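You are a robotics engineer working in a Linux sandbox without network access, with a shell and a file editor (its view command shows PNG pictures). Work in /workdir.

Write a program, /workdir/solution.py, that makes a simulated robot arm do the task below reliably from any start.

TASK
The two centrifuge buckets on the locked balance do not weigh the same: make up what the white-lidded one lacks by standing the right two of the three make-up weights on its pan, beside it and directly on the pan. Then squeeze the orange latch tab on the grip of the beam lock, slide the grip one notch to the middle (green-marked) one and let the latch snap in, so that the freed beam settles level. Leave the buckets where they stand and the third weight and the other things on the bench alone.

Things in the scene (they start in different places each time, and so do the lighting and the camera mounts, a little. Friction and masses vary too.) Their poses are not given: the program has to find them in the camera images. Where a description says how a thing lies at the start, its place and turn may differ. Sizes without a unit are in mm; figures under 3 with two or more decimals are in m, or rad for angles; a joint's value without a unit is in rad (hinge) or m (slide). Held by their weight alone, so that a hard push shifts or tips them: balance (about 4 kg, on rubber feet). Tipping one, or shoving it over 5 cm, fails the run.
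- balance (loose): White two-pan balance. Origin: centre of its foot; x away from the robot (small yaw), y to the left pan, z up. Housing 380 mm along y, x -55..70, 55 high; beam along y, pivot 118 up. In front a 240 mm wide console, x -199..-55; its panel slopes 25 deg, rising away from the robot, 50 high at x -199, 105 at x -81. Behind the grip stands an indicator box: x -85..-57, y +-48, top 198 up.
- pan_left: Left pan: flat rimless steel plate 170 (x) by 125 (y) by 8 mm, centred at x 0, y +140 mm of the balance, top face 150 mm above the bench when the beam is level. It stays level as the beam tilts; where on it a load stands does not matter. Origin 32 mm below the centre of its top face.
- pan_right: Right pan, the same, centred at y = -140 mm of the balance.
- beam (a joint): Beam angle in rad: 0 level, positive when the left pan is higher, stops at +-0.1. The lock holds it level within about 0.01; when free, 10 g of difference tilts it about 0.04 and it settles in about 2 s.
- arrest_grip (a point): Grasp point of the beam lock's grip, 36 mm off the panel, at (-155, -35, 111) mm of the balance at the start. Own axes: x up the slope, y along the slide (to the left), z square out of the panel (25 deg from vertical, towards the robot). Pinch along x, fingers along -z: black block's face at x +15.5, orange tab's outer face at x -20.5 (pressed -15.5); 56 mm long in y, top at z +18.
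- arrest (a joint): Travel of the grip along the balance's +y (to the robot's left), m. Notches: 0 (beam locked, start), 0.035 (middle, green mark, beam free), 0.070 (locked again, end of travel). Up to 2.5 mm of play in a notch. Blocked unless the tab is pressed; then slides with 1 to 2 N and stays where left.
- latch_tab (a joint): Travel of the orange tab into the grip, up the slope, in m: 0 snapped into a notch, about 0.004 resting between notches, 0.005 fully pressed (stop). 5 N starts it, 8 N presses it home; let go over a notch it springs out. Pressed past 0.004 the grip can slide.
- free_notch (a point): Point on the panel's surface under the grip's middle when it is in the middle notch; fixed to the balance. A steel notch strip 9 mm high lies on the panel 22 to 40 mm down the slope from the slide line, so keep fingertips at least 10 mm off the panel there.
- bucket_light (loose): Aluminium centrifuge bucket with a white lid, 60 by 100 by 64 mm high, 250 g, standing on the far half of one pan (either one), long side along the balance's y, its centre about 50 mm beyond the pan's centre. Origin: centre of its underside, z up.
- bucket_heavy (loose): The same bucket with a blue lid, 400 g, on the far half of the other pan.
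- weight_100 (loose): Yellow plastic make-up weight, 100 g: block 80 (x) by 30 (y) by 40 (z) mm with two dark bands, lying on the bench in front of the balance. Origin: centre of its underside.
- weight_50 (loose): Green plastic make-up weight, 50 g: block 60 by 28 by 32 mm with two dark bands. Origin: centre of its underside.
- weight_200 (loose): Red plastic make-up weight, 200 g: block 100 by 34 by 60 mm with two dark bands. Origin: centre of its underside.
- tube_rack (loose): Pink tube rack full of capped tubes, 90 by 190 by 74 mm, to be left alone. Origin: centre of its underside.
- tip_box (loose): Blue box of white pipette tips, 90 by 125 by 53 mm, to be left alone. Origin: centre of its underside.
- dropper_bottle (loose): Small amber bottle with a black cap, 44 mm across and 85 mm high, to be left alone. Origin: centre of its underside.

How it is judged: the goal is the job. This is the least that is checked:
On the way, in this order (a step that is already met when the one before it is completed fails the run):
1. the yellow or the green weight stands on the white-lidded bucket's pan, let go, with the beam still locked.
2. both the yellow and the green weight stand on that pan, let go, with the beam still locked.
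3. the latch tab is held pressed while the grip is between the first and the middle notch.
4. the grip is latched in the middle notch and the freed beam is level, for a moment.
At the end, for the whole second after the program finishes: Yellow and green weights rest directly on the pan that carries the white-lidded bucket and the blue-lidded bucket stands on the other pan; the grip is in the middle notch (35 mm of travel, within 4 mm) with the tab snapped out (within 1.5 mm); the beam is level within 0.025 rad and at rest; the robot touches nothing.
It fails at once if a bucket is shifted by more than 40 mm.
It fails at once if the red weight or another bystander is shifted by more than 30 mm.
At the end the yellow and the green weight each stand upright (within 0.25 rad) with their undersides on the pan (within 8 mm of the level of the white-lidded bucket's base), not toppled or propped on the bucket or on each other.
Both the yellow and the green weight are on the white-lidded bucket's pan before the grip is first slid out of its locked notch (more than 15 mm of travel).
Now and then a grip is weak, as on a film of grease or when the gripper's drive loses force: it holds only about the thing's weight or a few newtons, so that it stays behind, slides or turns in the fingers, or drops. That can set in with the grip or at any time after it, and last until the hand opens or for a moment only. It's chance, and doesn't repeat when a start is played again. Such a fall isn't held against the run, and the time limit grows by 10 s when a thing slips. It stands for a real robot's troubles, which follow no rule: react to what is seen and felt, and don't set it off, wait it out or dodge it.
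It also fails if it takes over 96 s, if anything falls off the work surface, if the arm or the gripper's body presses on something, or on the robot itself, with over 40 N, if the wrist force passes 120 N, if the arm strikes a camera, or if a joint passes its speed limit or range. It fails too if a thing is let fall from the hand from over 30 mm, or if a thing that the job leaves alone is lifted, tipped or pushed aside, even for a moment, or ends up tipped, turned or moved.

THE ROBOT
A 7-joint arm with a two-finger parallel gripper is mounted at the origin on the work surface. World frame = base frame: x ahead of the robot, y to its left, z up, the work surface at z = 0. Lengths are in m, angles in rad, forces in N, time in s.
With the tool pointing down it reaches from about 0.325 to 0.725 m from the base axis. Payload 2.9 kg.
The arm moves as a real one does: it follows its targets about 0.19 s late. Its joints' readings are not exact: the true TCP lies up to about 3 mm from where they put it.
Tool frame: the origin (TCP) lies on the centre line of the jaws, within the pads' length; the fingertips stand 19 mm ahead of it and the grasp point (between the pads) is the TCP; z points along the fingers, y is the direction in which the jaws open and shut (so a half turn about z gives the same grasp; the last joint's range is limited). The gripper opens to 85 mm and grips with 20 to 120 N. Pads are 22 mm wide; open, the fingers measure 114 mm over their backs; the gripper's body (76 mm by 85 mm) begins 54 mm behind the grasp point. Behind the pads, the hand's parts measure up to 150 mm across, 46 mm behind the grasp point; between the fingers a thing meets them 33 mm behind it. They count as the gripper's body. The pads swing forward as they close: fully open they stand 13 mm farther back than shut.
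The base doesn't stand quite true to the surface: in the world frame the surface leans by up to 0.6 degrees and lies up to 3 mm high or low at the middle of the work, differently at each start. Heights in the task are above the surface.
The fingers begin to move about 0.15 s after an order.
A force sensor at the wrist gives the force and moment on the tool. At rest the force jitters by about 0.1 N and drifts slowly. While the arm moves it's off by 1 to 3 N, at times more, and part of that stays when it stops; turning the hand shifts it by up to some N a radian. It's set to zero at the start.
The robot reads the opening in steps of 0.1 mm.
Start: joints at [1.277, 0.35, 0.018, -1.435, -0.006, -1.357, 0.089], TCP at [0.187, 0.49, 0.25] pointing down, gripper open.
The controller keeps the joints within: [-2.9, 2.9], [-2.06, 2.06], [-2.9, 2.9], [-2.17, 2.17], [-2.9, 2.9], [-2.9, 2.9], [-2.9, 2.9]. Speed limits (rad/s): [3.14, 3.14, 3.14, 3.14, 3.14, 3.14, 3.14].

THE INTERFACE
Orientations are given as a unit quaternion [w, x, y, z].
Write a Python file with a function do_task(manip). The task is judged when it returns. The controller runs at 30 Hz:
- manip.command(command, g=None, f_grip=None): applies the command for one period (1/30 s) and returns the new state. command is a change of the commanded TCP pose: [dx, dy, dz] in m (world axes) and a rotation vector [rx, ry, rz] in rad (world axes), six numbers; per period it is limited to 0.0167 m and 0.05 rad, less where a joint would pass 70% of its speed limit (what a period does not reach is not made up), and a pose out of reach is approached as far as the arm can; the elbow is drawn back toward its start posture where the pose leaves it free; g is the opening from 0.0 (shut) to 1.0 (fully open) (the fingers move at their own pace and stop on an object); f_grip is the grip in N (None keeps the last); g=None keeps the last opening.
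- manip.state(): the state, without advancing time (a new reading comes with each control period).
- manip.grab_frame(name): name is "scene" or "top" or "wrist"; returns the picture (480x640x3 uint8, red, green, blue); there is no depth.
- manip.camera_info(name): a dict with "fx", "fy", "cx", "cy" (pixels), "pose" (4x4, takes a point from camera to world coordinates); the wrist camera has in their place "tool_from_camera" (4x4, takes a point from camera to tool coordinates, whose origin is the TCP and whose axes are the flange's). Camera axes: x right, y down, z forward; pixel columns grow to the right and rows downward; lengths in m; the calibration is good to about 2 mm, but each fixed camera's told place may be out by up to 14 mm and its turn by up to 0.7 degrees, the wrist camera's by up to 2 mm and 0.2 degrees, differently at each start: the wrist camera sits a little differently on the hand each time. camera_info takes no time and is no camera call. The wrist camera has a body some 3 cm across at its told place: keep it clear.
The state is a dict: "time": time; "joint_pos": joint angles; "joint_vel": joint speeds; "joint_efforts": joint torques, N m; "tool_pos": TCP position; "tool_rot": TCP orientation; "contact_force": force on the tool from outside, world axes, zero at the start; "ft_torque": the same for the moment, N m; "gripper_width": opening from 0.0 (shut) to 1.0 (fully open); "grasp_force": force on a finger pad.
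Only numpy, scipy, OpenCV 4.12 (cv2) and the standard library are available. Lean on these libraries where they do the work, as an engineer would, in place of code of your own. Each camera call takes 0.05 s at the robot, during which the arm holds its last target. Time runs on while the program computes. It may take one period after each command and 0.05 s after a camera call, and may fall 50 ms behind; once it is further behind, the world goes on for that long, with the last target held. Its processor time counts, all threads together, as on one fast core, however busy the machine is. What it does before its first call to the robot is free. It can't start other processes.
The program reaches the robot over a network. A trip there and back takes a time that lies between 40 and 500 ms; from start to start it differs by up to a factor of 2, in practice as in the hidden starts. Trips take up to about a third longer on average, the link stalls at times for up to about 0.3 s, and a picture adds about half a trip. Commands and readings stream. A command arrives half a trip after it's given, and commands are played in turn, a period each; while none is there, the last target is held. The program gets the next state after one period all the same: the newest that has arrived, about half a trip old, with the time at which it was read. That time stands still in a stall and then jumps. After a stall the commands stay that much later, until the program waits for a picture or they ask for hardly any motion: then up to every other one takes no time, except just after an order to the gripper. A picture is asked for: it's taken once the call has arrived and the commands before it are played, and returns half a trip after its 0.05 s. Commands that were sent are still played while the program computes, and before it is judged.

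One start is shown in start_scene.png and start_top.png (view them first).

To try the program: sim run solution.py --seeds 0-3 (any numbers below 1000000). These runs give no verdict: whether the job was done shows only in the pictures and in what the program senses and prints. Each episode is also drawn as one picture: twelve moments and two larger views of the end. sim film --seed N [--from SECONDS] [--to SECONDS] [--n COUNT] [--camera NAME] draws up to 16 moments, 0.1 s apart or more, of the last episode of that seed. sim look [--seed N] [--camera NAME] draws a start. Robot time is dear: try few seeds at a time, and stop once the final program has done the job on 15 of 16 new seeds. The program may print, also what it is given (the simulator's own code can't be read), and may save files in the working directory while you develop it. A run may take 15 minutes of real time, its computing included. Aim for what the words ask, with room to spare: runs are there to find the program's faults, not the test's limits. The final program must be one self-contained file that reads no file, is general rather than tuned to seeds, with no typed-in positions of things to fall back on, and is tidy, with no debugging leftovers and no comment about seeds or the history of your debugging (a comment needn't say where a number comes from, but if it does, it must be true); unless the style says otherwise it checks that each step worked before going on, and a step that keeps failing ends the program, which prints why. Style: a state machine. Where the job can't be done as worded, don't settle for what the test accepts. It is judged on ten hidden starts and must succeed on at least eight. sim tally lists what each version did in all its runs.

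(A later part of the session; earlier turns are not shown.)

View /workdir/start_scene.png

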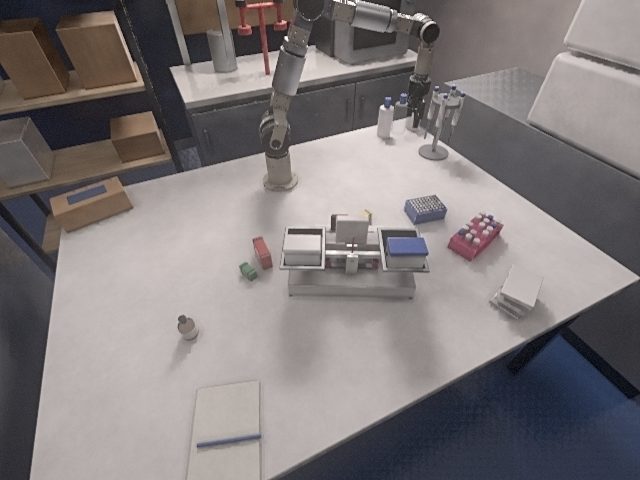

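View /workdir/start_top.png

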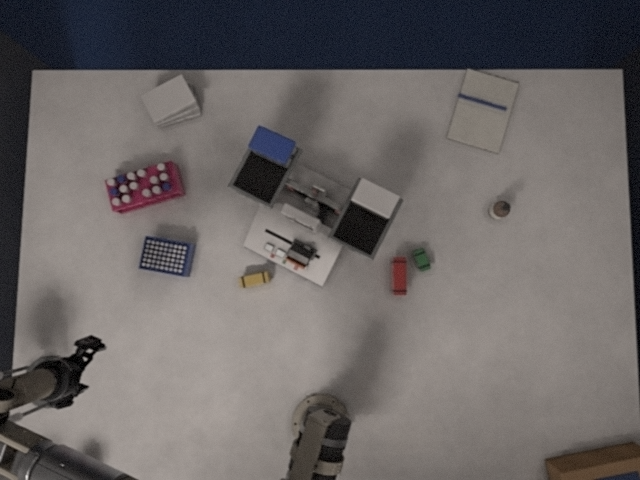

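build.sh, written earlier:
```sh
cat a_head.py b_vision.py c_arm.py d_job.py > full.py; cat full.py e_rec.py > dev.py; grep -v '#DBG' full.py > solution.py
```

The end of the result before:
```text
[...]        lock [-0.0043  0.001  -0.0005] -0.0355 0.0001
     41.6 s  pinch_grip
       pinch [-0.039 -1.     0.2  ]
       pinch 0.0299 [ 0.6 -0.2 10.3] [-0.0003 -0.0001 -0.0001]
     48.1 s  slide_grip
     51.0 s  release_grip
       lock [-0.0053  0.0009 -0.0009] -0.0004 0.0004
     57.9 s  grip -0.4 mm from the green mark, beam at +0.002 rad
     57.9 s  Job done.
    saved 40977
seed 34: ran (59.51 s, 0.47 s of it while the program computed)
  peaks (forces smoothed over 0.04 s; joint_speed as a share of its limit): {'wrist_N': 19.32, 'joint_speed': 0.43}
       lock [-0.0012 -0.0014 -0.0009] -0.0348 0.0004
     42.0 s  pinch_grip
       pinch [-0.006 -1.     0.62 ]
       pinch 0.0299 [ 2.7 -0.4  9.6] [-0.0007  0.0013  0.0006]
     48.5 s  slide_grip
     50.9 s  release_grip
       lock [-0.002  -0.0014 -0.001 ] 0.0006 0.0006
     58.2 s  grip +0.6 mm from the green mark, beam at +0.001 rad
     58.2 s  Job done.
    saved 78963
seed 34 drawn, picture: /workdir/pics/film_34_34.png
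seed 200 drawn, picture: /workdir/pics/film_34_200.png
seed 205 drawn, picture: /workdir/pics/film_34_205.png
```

```bash
cd /workdir && sh build.sh; md5sum solution.py; awk 'length>120' solution.py; grep -c DBG solution.py; wc -l solution.py; sim run solution.py --seeds 300-305 > o300.txt 2>&1; grep -E "^seed|peaks|fail|done|green mark|Error" o300.txt
```

```text
f6ff6f650a96e38f4d7c00bef6f981cc  solution.py
0
1064 solution.py
seed 300: ran (57.58 s, 0.28 s of it while the program computed)
  peaks (forces smoothed over 0.04 s; joint_speed as a share of its limit): {'wrist_N': 10.26, 'joint_speed': 0.46}
     56.2 s  grip -0.4 mm from the green mark, beam at +0.003 rad
     56.2 s  Job done.
seed 301: ran (59.43 s, 0.32 s of it while the program computed)
  peaks (forces smoothed over 0.04 s; joint_speed as a share of its limit): {'wrist_N': 19.99, 'joint_speed': 0.53}
     58.1 s  grip -0.8 mm from the green mark, beam at -0.002 rad
     58.1 s  Job done.
seed 302: ran (59.88 s, 0.26 s of it while the program computed)
  peaks (forces smoothed over 0.04 s; joint_speed as a share of its limit): {'wrist_N': 21.71, 'joint_speed': 0.5}
     58.5 s  grip -0.6 mm from the green mark, beam at +0.004 rad
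     58.5 s  Job done.
seed 303: ran (60.53 s, 0.42 s of it while the program computed)
  peaks (forces smoothed over 0.04 s; joint_speed as a share of its limit): {'wrist_N': 10.83, 'joint_speed': 0.47}
     59.2 s  grip +0.0 mm from the green mark, beam at +0.004 rad
     59.2 s  Job done.
seed 304: ran (57.42 s, 0.15 s of it while the program computed)
  peaks (forces smoothed over 0.04 s; joint_speed as a share of its limit): {'wrist_N': 14.77, 'joint_speed': 0.47}
     56.1 s  grip -0.2 mm from the green mark, beam at +0.006 rad
     56.1 s  Job done.
seed 305: ran (65.43 s, 0.19 s of it while the program computed)
  peaks (forces smoothed over 0.04 s; joint_speed as a share of its limit): {'wrist_N': 24.54, 'joint_speed': 0.52}
     64.1 s  grip -1.4 mm from the green mark, beam at +0.004 rad
     64.1 s  Job done.
seed 300 drawn, picture: /workdir/pics/film_40_300.png
seed 301 drawn, picture: /workdir/pics/film_40_301.png
seed 302 drawn, picture: /workdir/pics/film_40_302.png
seed 303 drawn, picture: /workdir/pics/film_40_303.png
seed 304 drawn, picture: /workdir/pics/film_40_304.png
seed 305 drawn, picture: /workdir/pics/film_40_305.png
```

```bash
cd /workdir && cat o300.txt | sed -n '/^seed 305: ran/,$p' | head -50
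```

View /workdir/pics/film_40_305.png

```text
seed 305: ran (65.43 s, 0.19 s of it while the program computed)
  peaks (forces smoothed over 0.04 s; joint_speed as a share of its limit): {'wrist_N': 24.54, 'joint_speed': 0.52}
  printed:
      0.0 s  survey
      0.1 s  measure_balance
      3.6 s  choose_weight
      3.6 s  inspect_weight yellow
      7.3 s  grasp_weight yellow
     12.1 s  test_hold yellow
     13.6 s  carry_weight yellow
     19.3 s  set_down_weight yellow
     23.1 s  inspect_weight yellow
     23.3 s  choose_weight yellow
     23.3 s  inspect_weight green
     27.7 s  grasp_weight green
     32.1 s  test_hold green
     33.7 s  carry_weight green
     39.6 s  set_down_weight green
     43.7 s  inspect_weight green
     43.9 s  choose_weight green
     43.9 s  inspect_lock
     47.3 s  pinch_grip
     53.4 s  slide_grip
     57.6 s  release_grip
     59.4 s  inspect_lock
     63.3 s  check_beam
     64.1 s  grip -1.4 mm from the green mark, beam at +0.004 rad
     64.1 s  Job done.
seed 300 drawn, picture: /workdir/pics/film_40_300.png
seed 301 drawn, picture: /workdir/pics/film_40_301.png
seed 302 drawn, picture: /workdir/pics/film_40_302.png
seed 303 drawn, picture: /workdir/pics/film_40_303.png
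seed 304 drawn, picture: /workdir/pics/film_40_304.png
seed 305 drawn, picture: /workdir/pics/film_40_305.png
6 run
```

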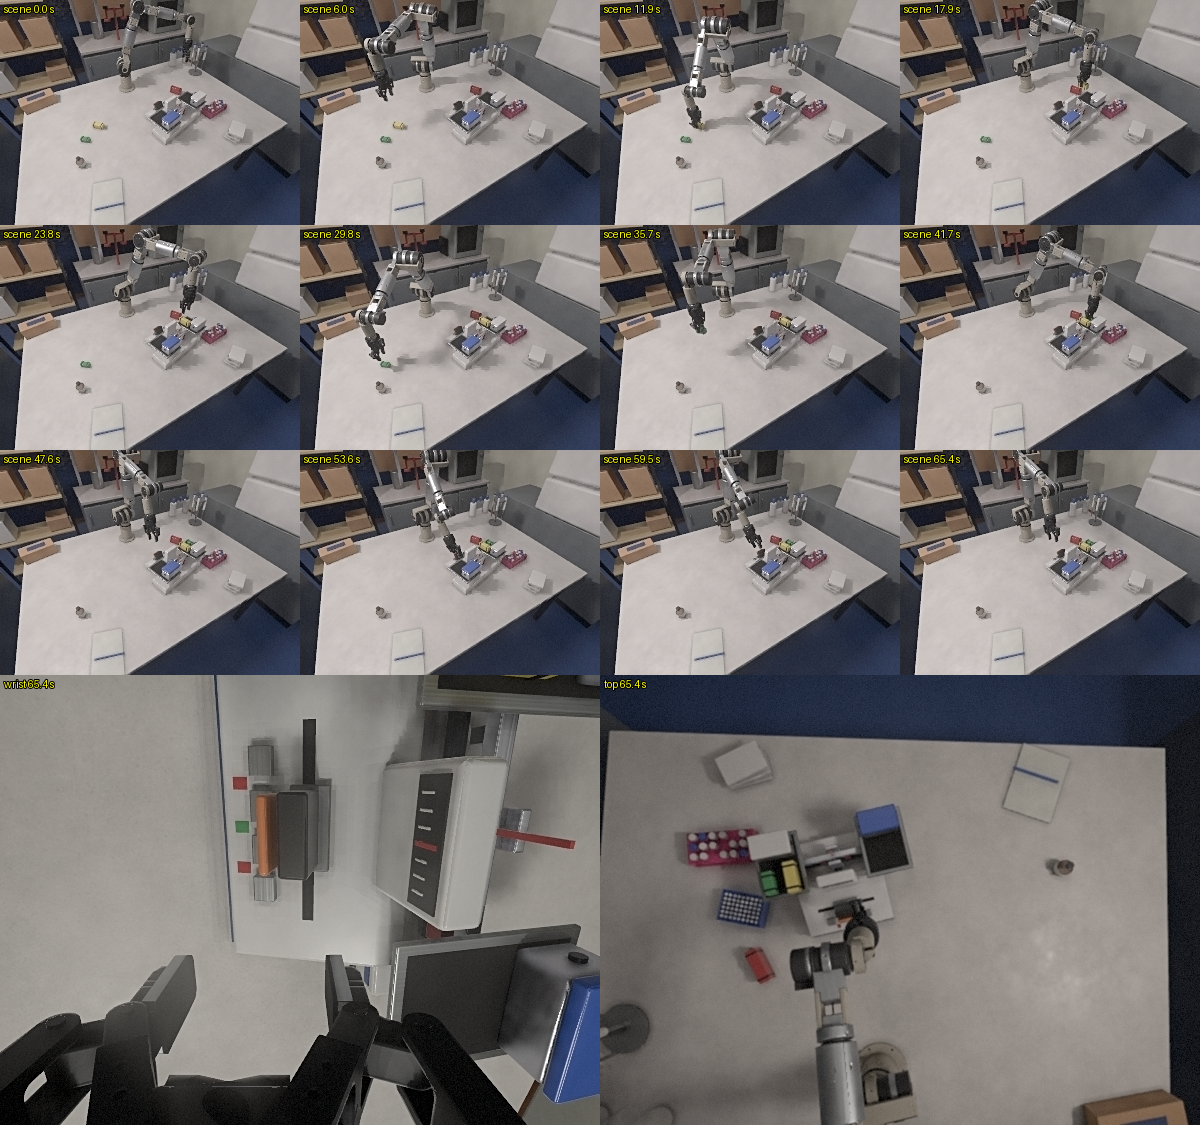

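```bash
cd /workdir && sim run solution.py --seeds 306-310 > o306.txt 2>&1; grep -vE " s  (survey|measure_balance|choose_weight|inspect_weight|grasp_weight|test_hold|carry_weight|set_down_weight|inspect_lock|pinch_grip|slide_grip|release_grip|check_beam)( yellow| green)?$" o306.txt
```

```text
seed 306: ran (62.8 s, 0.37 s of it while the program computed)
  peaks (forces smoothed over 0.04 s; joint_speed as a share of its limit): {'wrist_N': 22.52, 'joint_speed': 0.55}
  printed:
     61.5 s  grip -1.0 mm from the green mark, beam at +0.012 rad
     61.5 s  Job done.
seed 307: ran (62.99 s, 0.17 s of it while the program computed)
  peaks (forces smoothed over 0.04 s; joint_speed as a share of its limit): {'wrist_N': 21.29, 'joint_speed': 0.52}
  printed:
     61.7 s  grip -0.7 mm from the green mark, beam at +0.003 rad
     61.7 s  Job done.
seed 308: ran (59.8 s, 0.24 s of it while the program computed)
  peaks (forces smoothed over 0.04 s; joint_speed as a share of its limit): {'wrist_N': 10.21, 'joint_speed': 0.44}
  printed:
     58.5 s  grip -0.0 mm from the green mark, beam at -0.002 rad
     58.5 s  Job done.
seed 309: ran (66.0 s, 0.35 s of it while the program computed)
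  peaks (forces smoothed over 0.04 s; joint_speed as a share of its limit): {'wrist_N': 18.33, 'joint_speed': 0.52}
  printed:
     30.3 s  test_hold green failed: the grip on the green weight is weak
     30.3 s  put_back green
     64.7 s  grip -1.0 mm from the green mark, beam at +0.001 rad
     64.7 s  Job done.
seed 310: ran (61.33 s, 0.26 s of it while the program computed)
  peaks (forces smoothed over 0.04 s; joint_speed as a share of its limit): {'wrist_N': 20.9, 'joint_speed': 0.48}
  printed:
     60.0 s  grip -1.1 mm from the green mark, beam at -0.006 rad
     60.0 s  Job done.
seed 306 drawn, picture: /workdir/pics/film_45_306.png
seed 307 drawn, picture: /workdir/pics/film_45_307.png
seed 308 drawn, picture: /workdir/pics/film_45_308.png
seed 309 drawn, picture: /workdir/pics/film_45_309.png
seed 310 drawn, picture: /workdir/pics/film_45_310.png
5 run
```

```bash
cd /workdir && sim run solution.py --seeds 311-315 > o311.txt 2>&1; grep -vE " s  (survey|measure_balance|choose_weight|inspect_weight|grasp_weight|test_hold|carry_weight|set_down_weight|inspect_lock|pinch_grip|slide_grip|release_grip|check_beam)( yellow| green)?$" o311.txt
```

```text
seed 311: ran (64.73 s, 0.42 s of it while the program computed)
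  peaks (forces smoothed over 0.04 s; joint_speed as a share of its limit): {'wrist_N': 21.7, 'joint_speed': 0.5}
  printed:
     63.4 s  grip -1.2 mm from the green mark, beam at -0.002 rad
     63.4 s  Job done.
seed 312: ran (63.23 s, 0.3 s of it while the program computed)
  peaks (forces smoothed over 0.04 s; joint_speed as a share of its limit): {'wrist_N': 21.06, 'joint_speed': 0.54}
  printed:
     61.9 s  grip -1.3 mm from the green mark, beam at -0.005 rad
     61.9 s  Job done.
seed 313: ran (60.8 s, 0.47 s of it while the program computed)
  peaks (forces smoothed over 0.04 s; joint_speed as a share of its limit): {'wrist_N': 17.0, 'joint_speed': 0.49}
  printed:
     59.5 s  grip -1.5 mm from the green mark, beam at -0.003 rad
     59.5 s  Job done.
seed 314: ran (57.82 s, 0.33 s of it while the program computed)
  peaks (forces smoothed over 0.04 s; joint_speed as a share of its limit): {'wrist_N': 22.6, 'joint_speed': 0.52}
  printed:
     56.5 s  grip -1.7 mm from the green mark, beam at +0.003 rad
     56.5 s  Job done.
seed 315: ran (60.52 s, 0.47 s of it while the program computed)
  peaks (forces smoothed over 0.04 s; joint_speed as a share of its limit): {'wrist_N': 25.02, 'joint_speed': 0.46}
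  printed:
     59.2 s  grip -0.9 mm from the green mark, beam at +0.000 rad
     59.2 s  Job done.
seed 311 drawn, picture: /workdir/pics/film_50_311.png
seed 312 drawn, picture: /workdir/pics/film_50_312.png
seed 313 drawn, picture: /workdir/pics/film_50_313.png
seed 314 drawn, picture: /workdir/pics/film_50_314.png
seed 315 drawn, picture: /workdir/pics/film_50_315.png
5 run
```

```bash
cd /workdir && cat > sheet.py <<'E'
import cv2,glob,numpy as np
for k,rng in enumerate((range(300,308),range(308,316))):
    rows=[]
    for s in rng:
        f=sorted(glob.glob(f'pics/film_*_{s}.png'))[-1]; im=cv2.imread(f)
        t=np.hstack([im[0:225,0:300],im[450:675,900:1200]])
        t=np.hstack([np.vstack([im[0:225,0:300],im[450:675,900:1200]]),im[675:,150:600],im[675:,600:1200]])
        t=cv2.resize(t,None,fx=.75,fy=.75,interpolation=cv2.INTER_AREA)
        cv2.putText(t,str(s),(230,30),0,1,(0,0,255),2); rows.append(t)
    cv2.imwrite(f'sheet{k}.png',np.vstack([np.hstack(rows[i:i+2]) for i in range(0,8,2)]))
E
python3 sheet.py; sim tally | tail -15; md5sum solution.py
```

View /workdir/sheet0.png

View /workdir/sheet1.png

```text
versions 1-3: 5 runs
version 4, dev.py: 1 runs, on seeds 2; peak wrist force 19 N, highest fall 0 mm, largest shift of a thing to be left alone 0 mm
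version 5, dev.py: 1 runs, on seeds 4; peak wrist force 9 N, highest fall 0 mm, largest shift of a thing to be left alone 0 mm
version 6, dev.py: 1 runs, on seeds 4; peak wrist force 14 N, highest fall 1 mm, largest shift of a thing to be left alone 0 mm
version 7, dev.py: 5 runs, on seeds 1,11,14,18,34; peak wrist force 21 N, highest fall 0 mm, largest shift of a thing to be left alone 0 mm
version 8, inj.py: 1 runs, on seeds 34; peak wrist force 7 N, highest fall 149 mm, largest shift of a thing to be left alone 0 mm
version 9, inj.py: 1 runs, on seeds 34; peak wrist force 35 N, highest fall 148 mm, largest shift of a thing to be left alone 0 mm
version 10, inj.py: 2 runs, on seeds 5,8; peak wrist force 6 N, highest fall 174 mm, largest shift of a thing to be left alone 0 mm
version 11, dev.py: 6 runs, on seeds 100-105; peak wrist force 23 N, highest fall 0 mm, largest shift of a thing to be left alone 0 mm
version 12, solution.py: 6 runs, on seeds 200-205; peak wrist force 29 N, highest fall 0 mm, largest shift of a thing to be left alone 0 mm
version 13, dev.py: 2 runs, on seeds 200,205; peak wrist force 29 N, highest fall 0 mm, largest shift of a thing to be left alone 0 mm
version 14, dev.py: 3 runs, on seeds 34,200,205; peak wrist force 29 N, highest fall 0 mm, largest shift of a thing to be left alone 0 mm
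version 15, solution.py as it stands: 16 runs, on seeds 300-315; peak wrist force 25 N, highest fall 1 mm, largest shift of a thing to be left alone 0 mm
f6ff6f650a96e38f4d7c00bef6f981cc  solution.py
```

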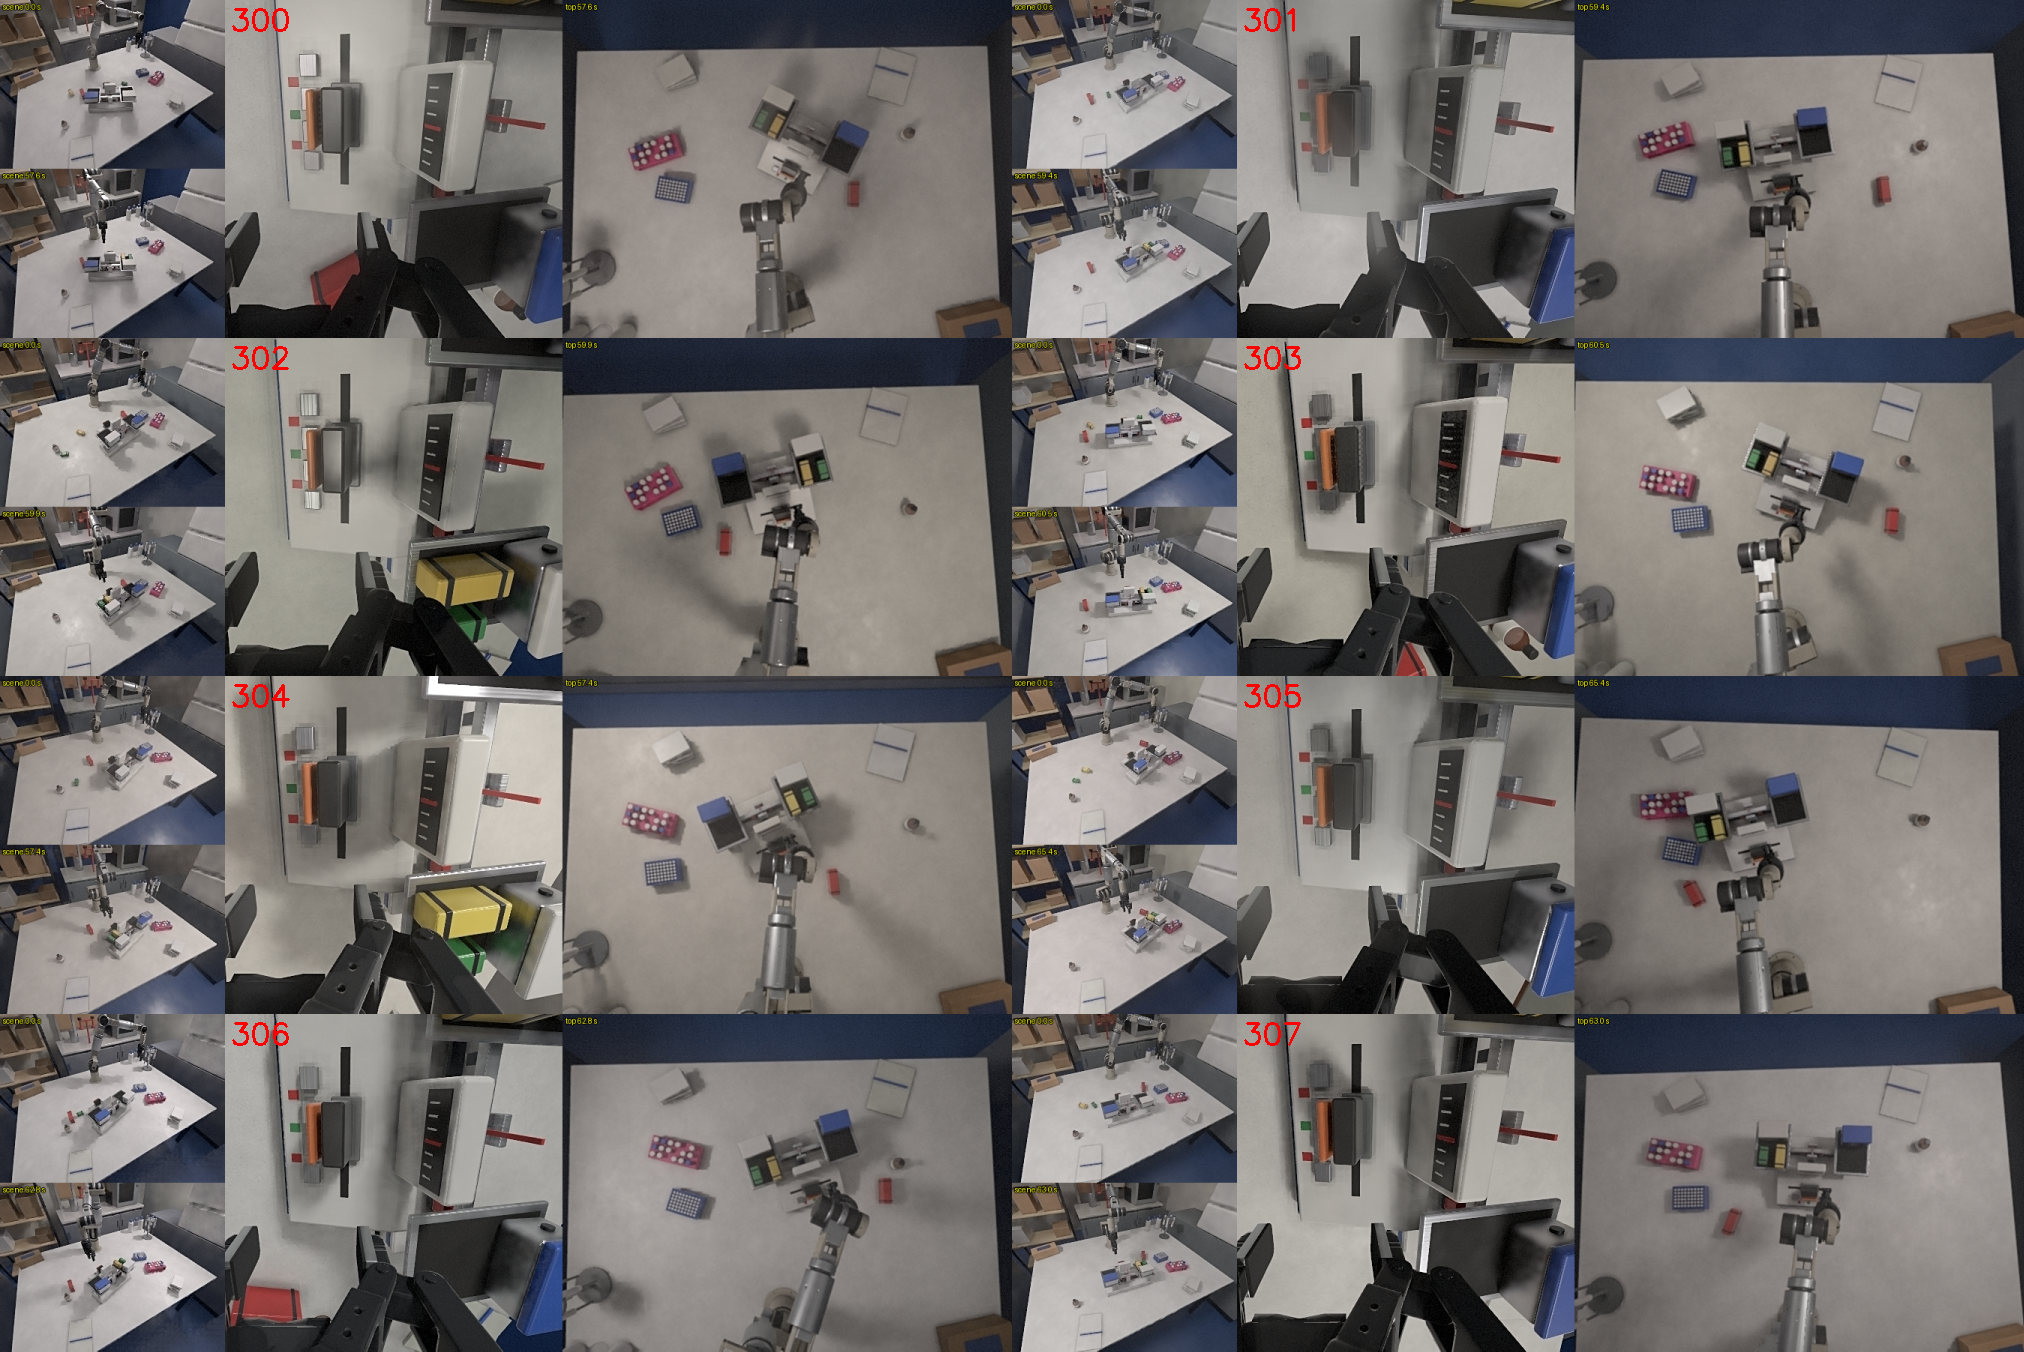

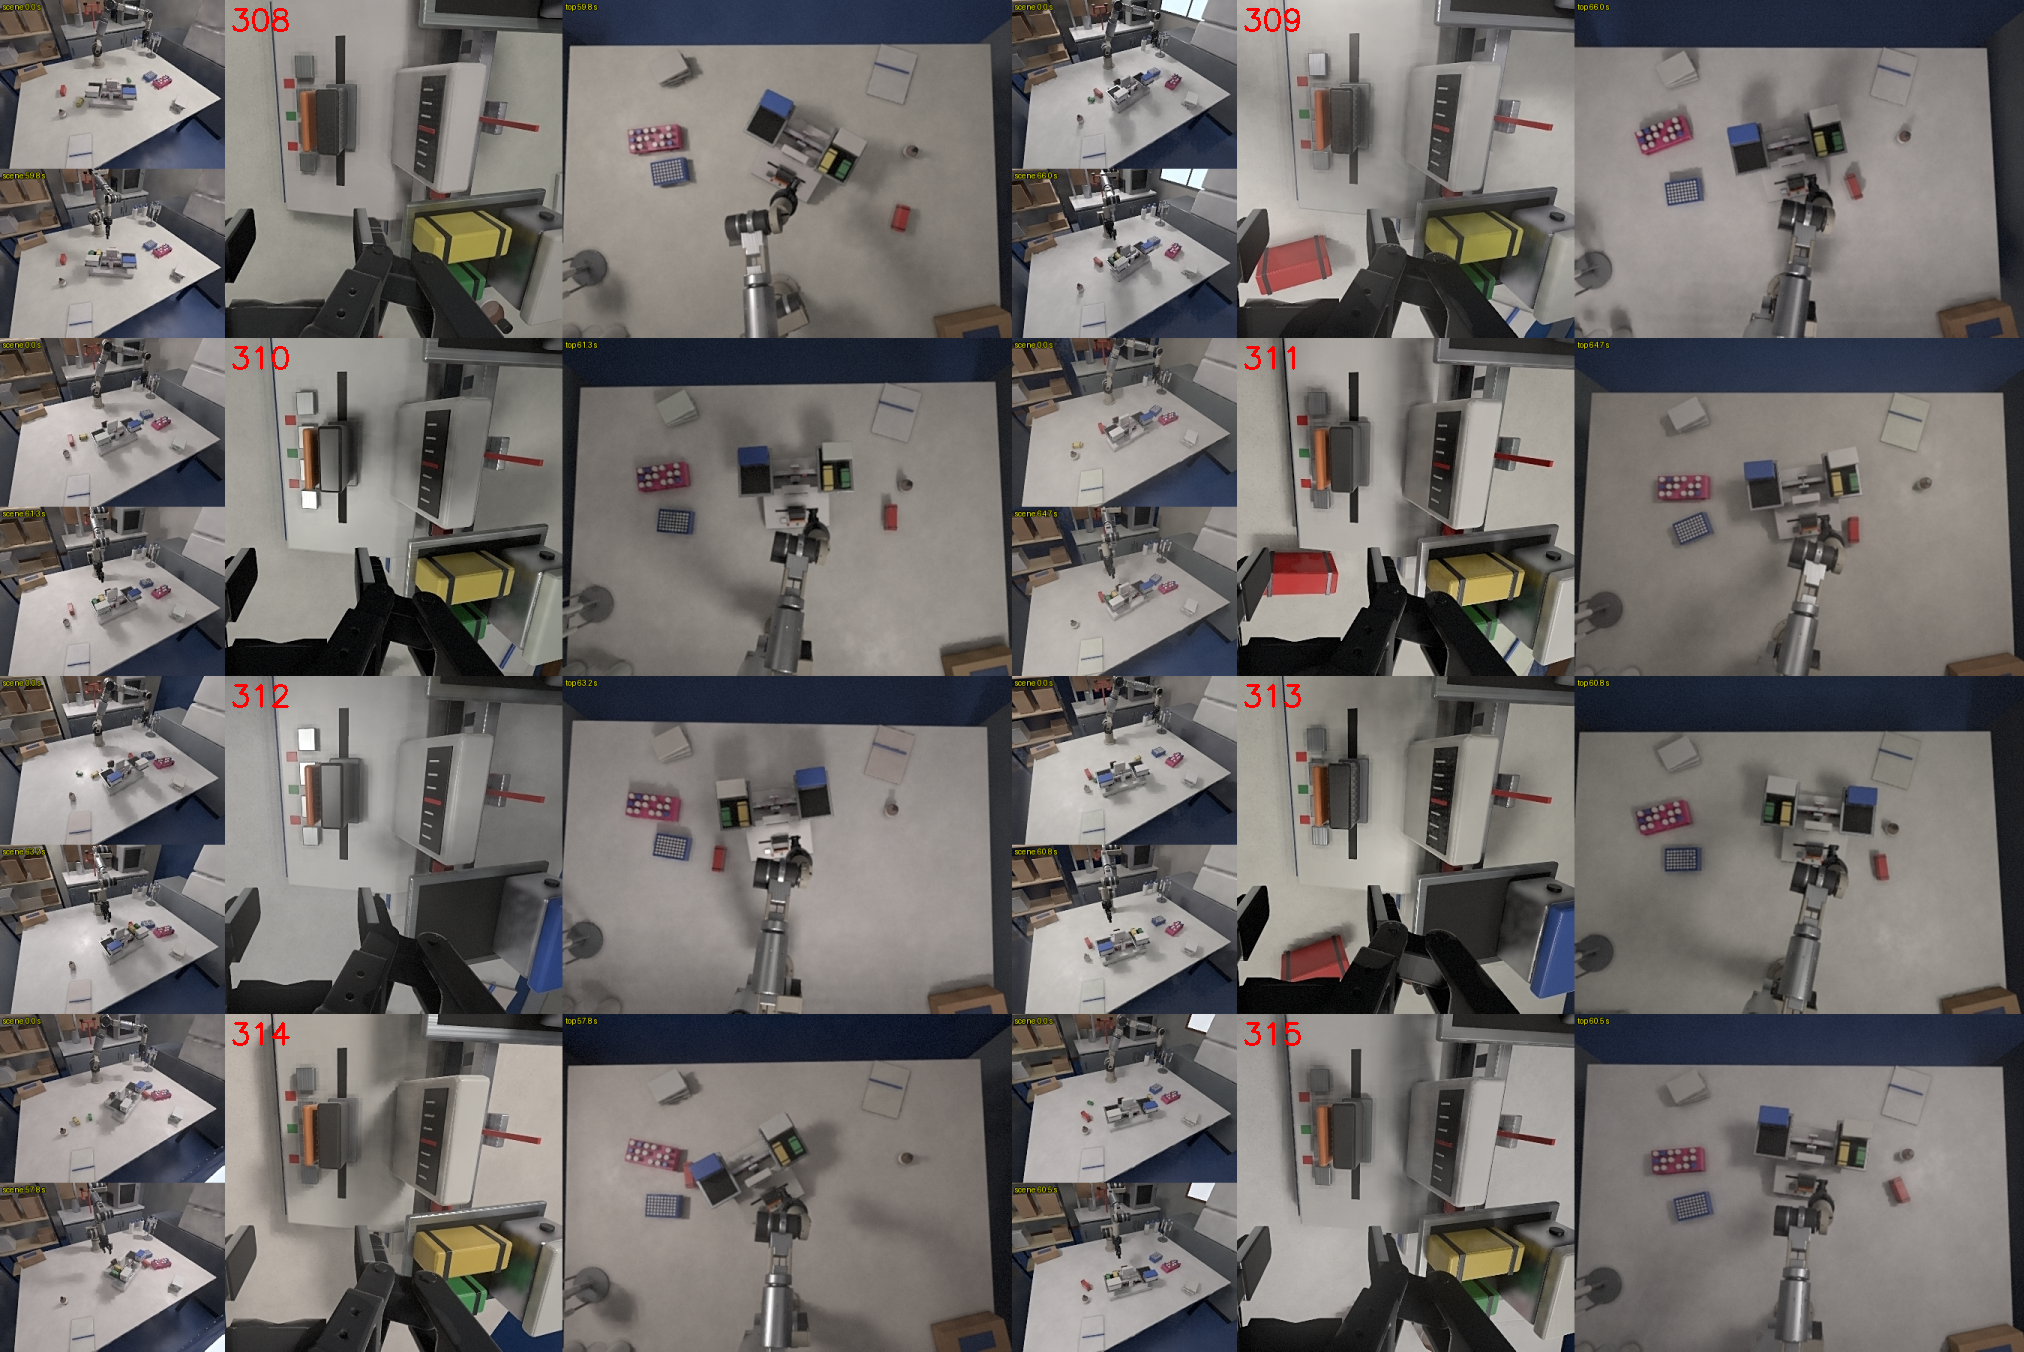

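```bash
cd /workdir && cat > sheet2.py <<'E'
import cv2,glob,numpy as np
T=[]
for s in range(300,316):
    im=cv2.imread(sorted(glob.glob(f'pics/film_*_{s}.png'))[-1])[675+60:675+240,220:340]
    t=cv2.resize(im,None,fx=2,fy=2,interpolation=cv2.INTER_CUBIC)
    t=(255*(t/255.)**.7).astype(np.uint8)
    cv2.putText(t,str(s),(5,20),0,.7,(0,0,255),2);T.append(t)
cv2.imwrite('sheet2.png',np.vstack([np.hstack(T[:8]),np.hstack(T[8:])]))
E
python3 sheet2.py; grep -n -i "tab" solution.py
```

View /workdir/sheet2.png

```text
20:# Sizes of the mats, slot, marks and tab were measured in wrist pictures.
42:TAB_FACE, TAB_TOP, TAB_HALF_Y = -0.0205, 0.016, 0.027
43:PINCH_PRESSED = 0.0305                              # jaws' width with the tab pressed home
357:def find_tab(view, lock):
358:    """The grip's place along the slide and how far its tab is pressed in."""
360:        spots = view.on_plane(pixels, TAB_TOP, lock)
363:            place = np.percentile(spots[:, 1], 0.3) + TAB_HALF_Y
365:            return place, np.percentile(middle[:, 0], 1) - TAB_FACE
366:    raise StepFailed("the orange tab is not seen")
680:        self.tab_out = None         # the tab's reading in the first notch, where it is snapped out
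994:        self.grip_y, pressed = find_tab(view, self.lock)
995:        if self.tab_out is None:
996:            self.tab_out = pressed
997:        if abs(self.grip_y) < 0.004 and pressed - self.tab_out < 0.002:
1033:            raise StepFailed(f"the tab is not held pressed (jaws at {self.arm.width * 1000:.1f} mm)")
```

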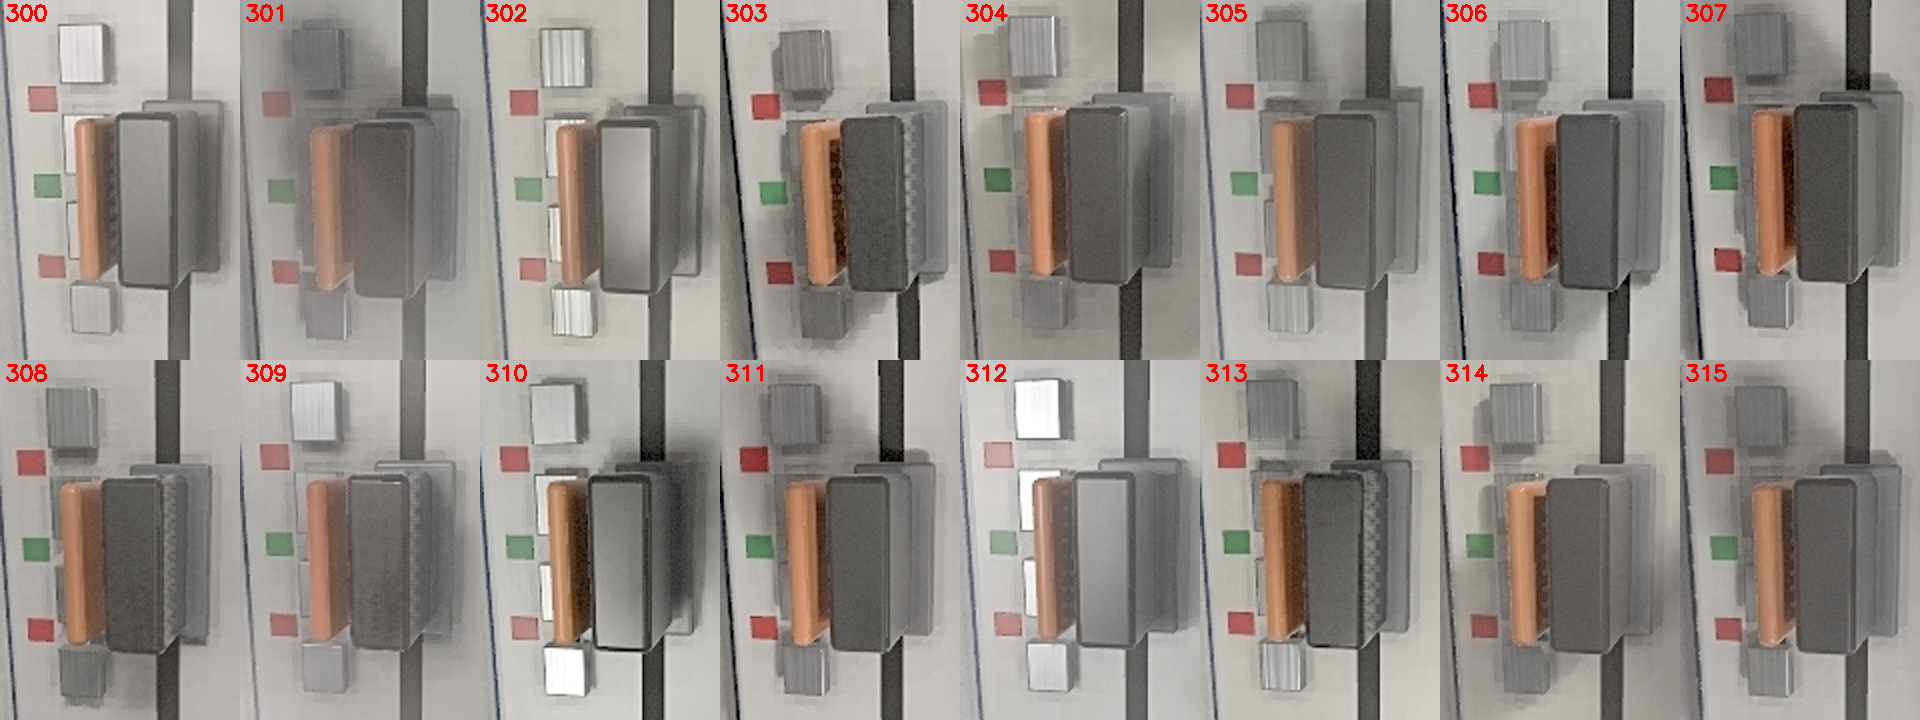

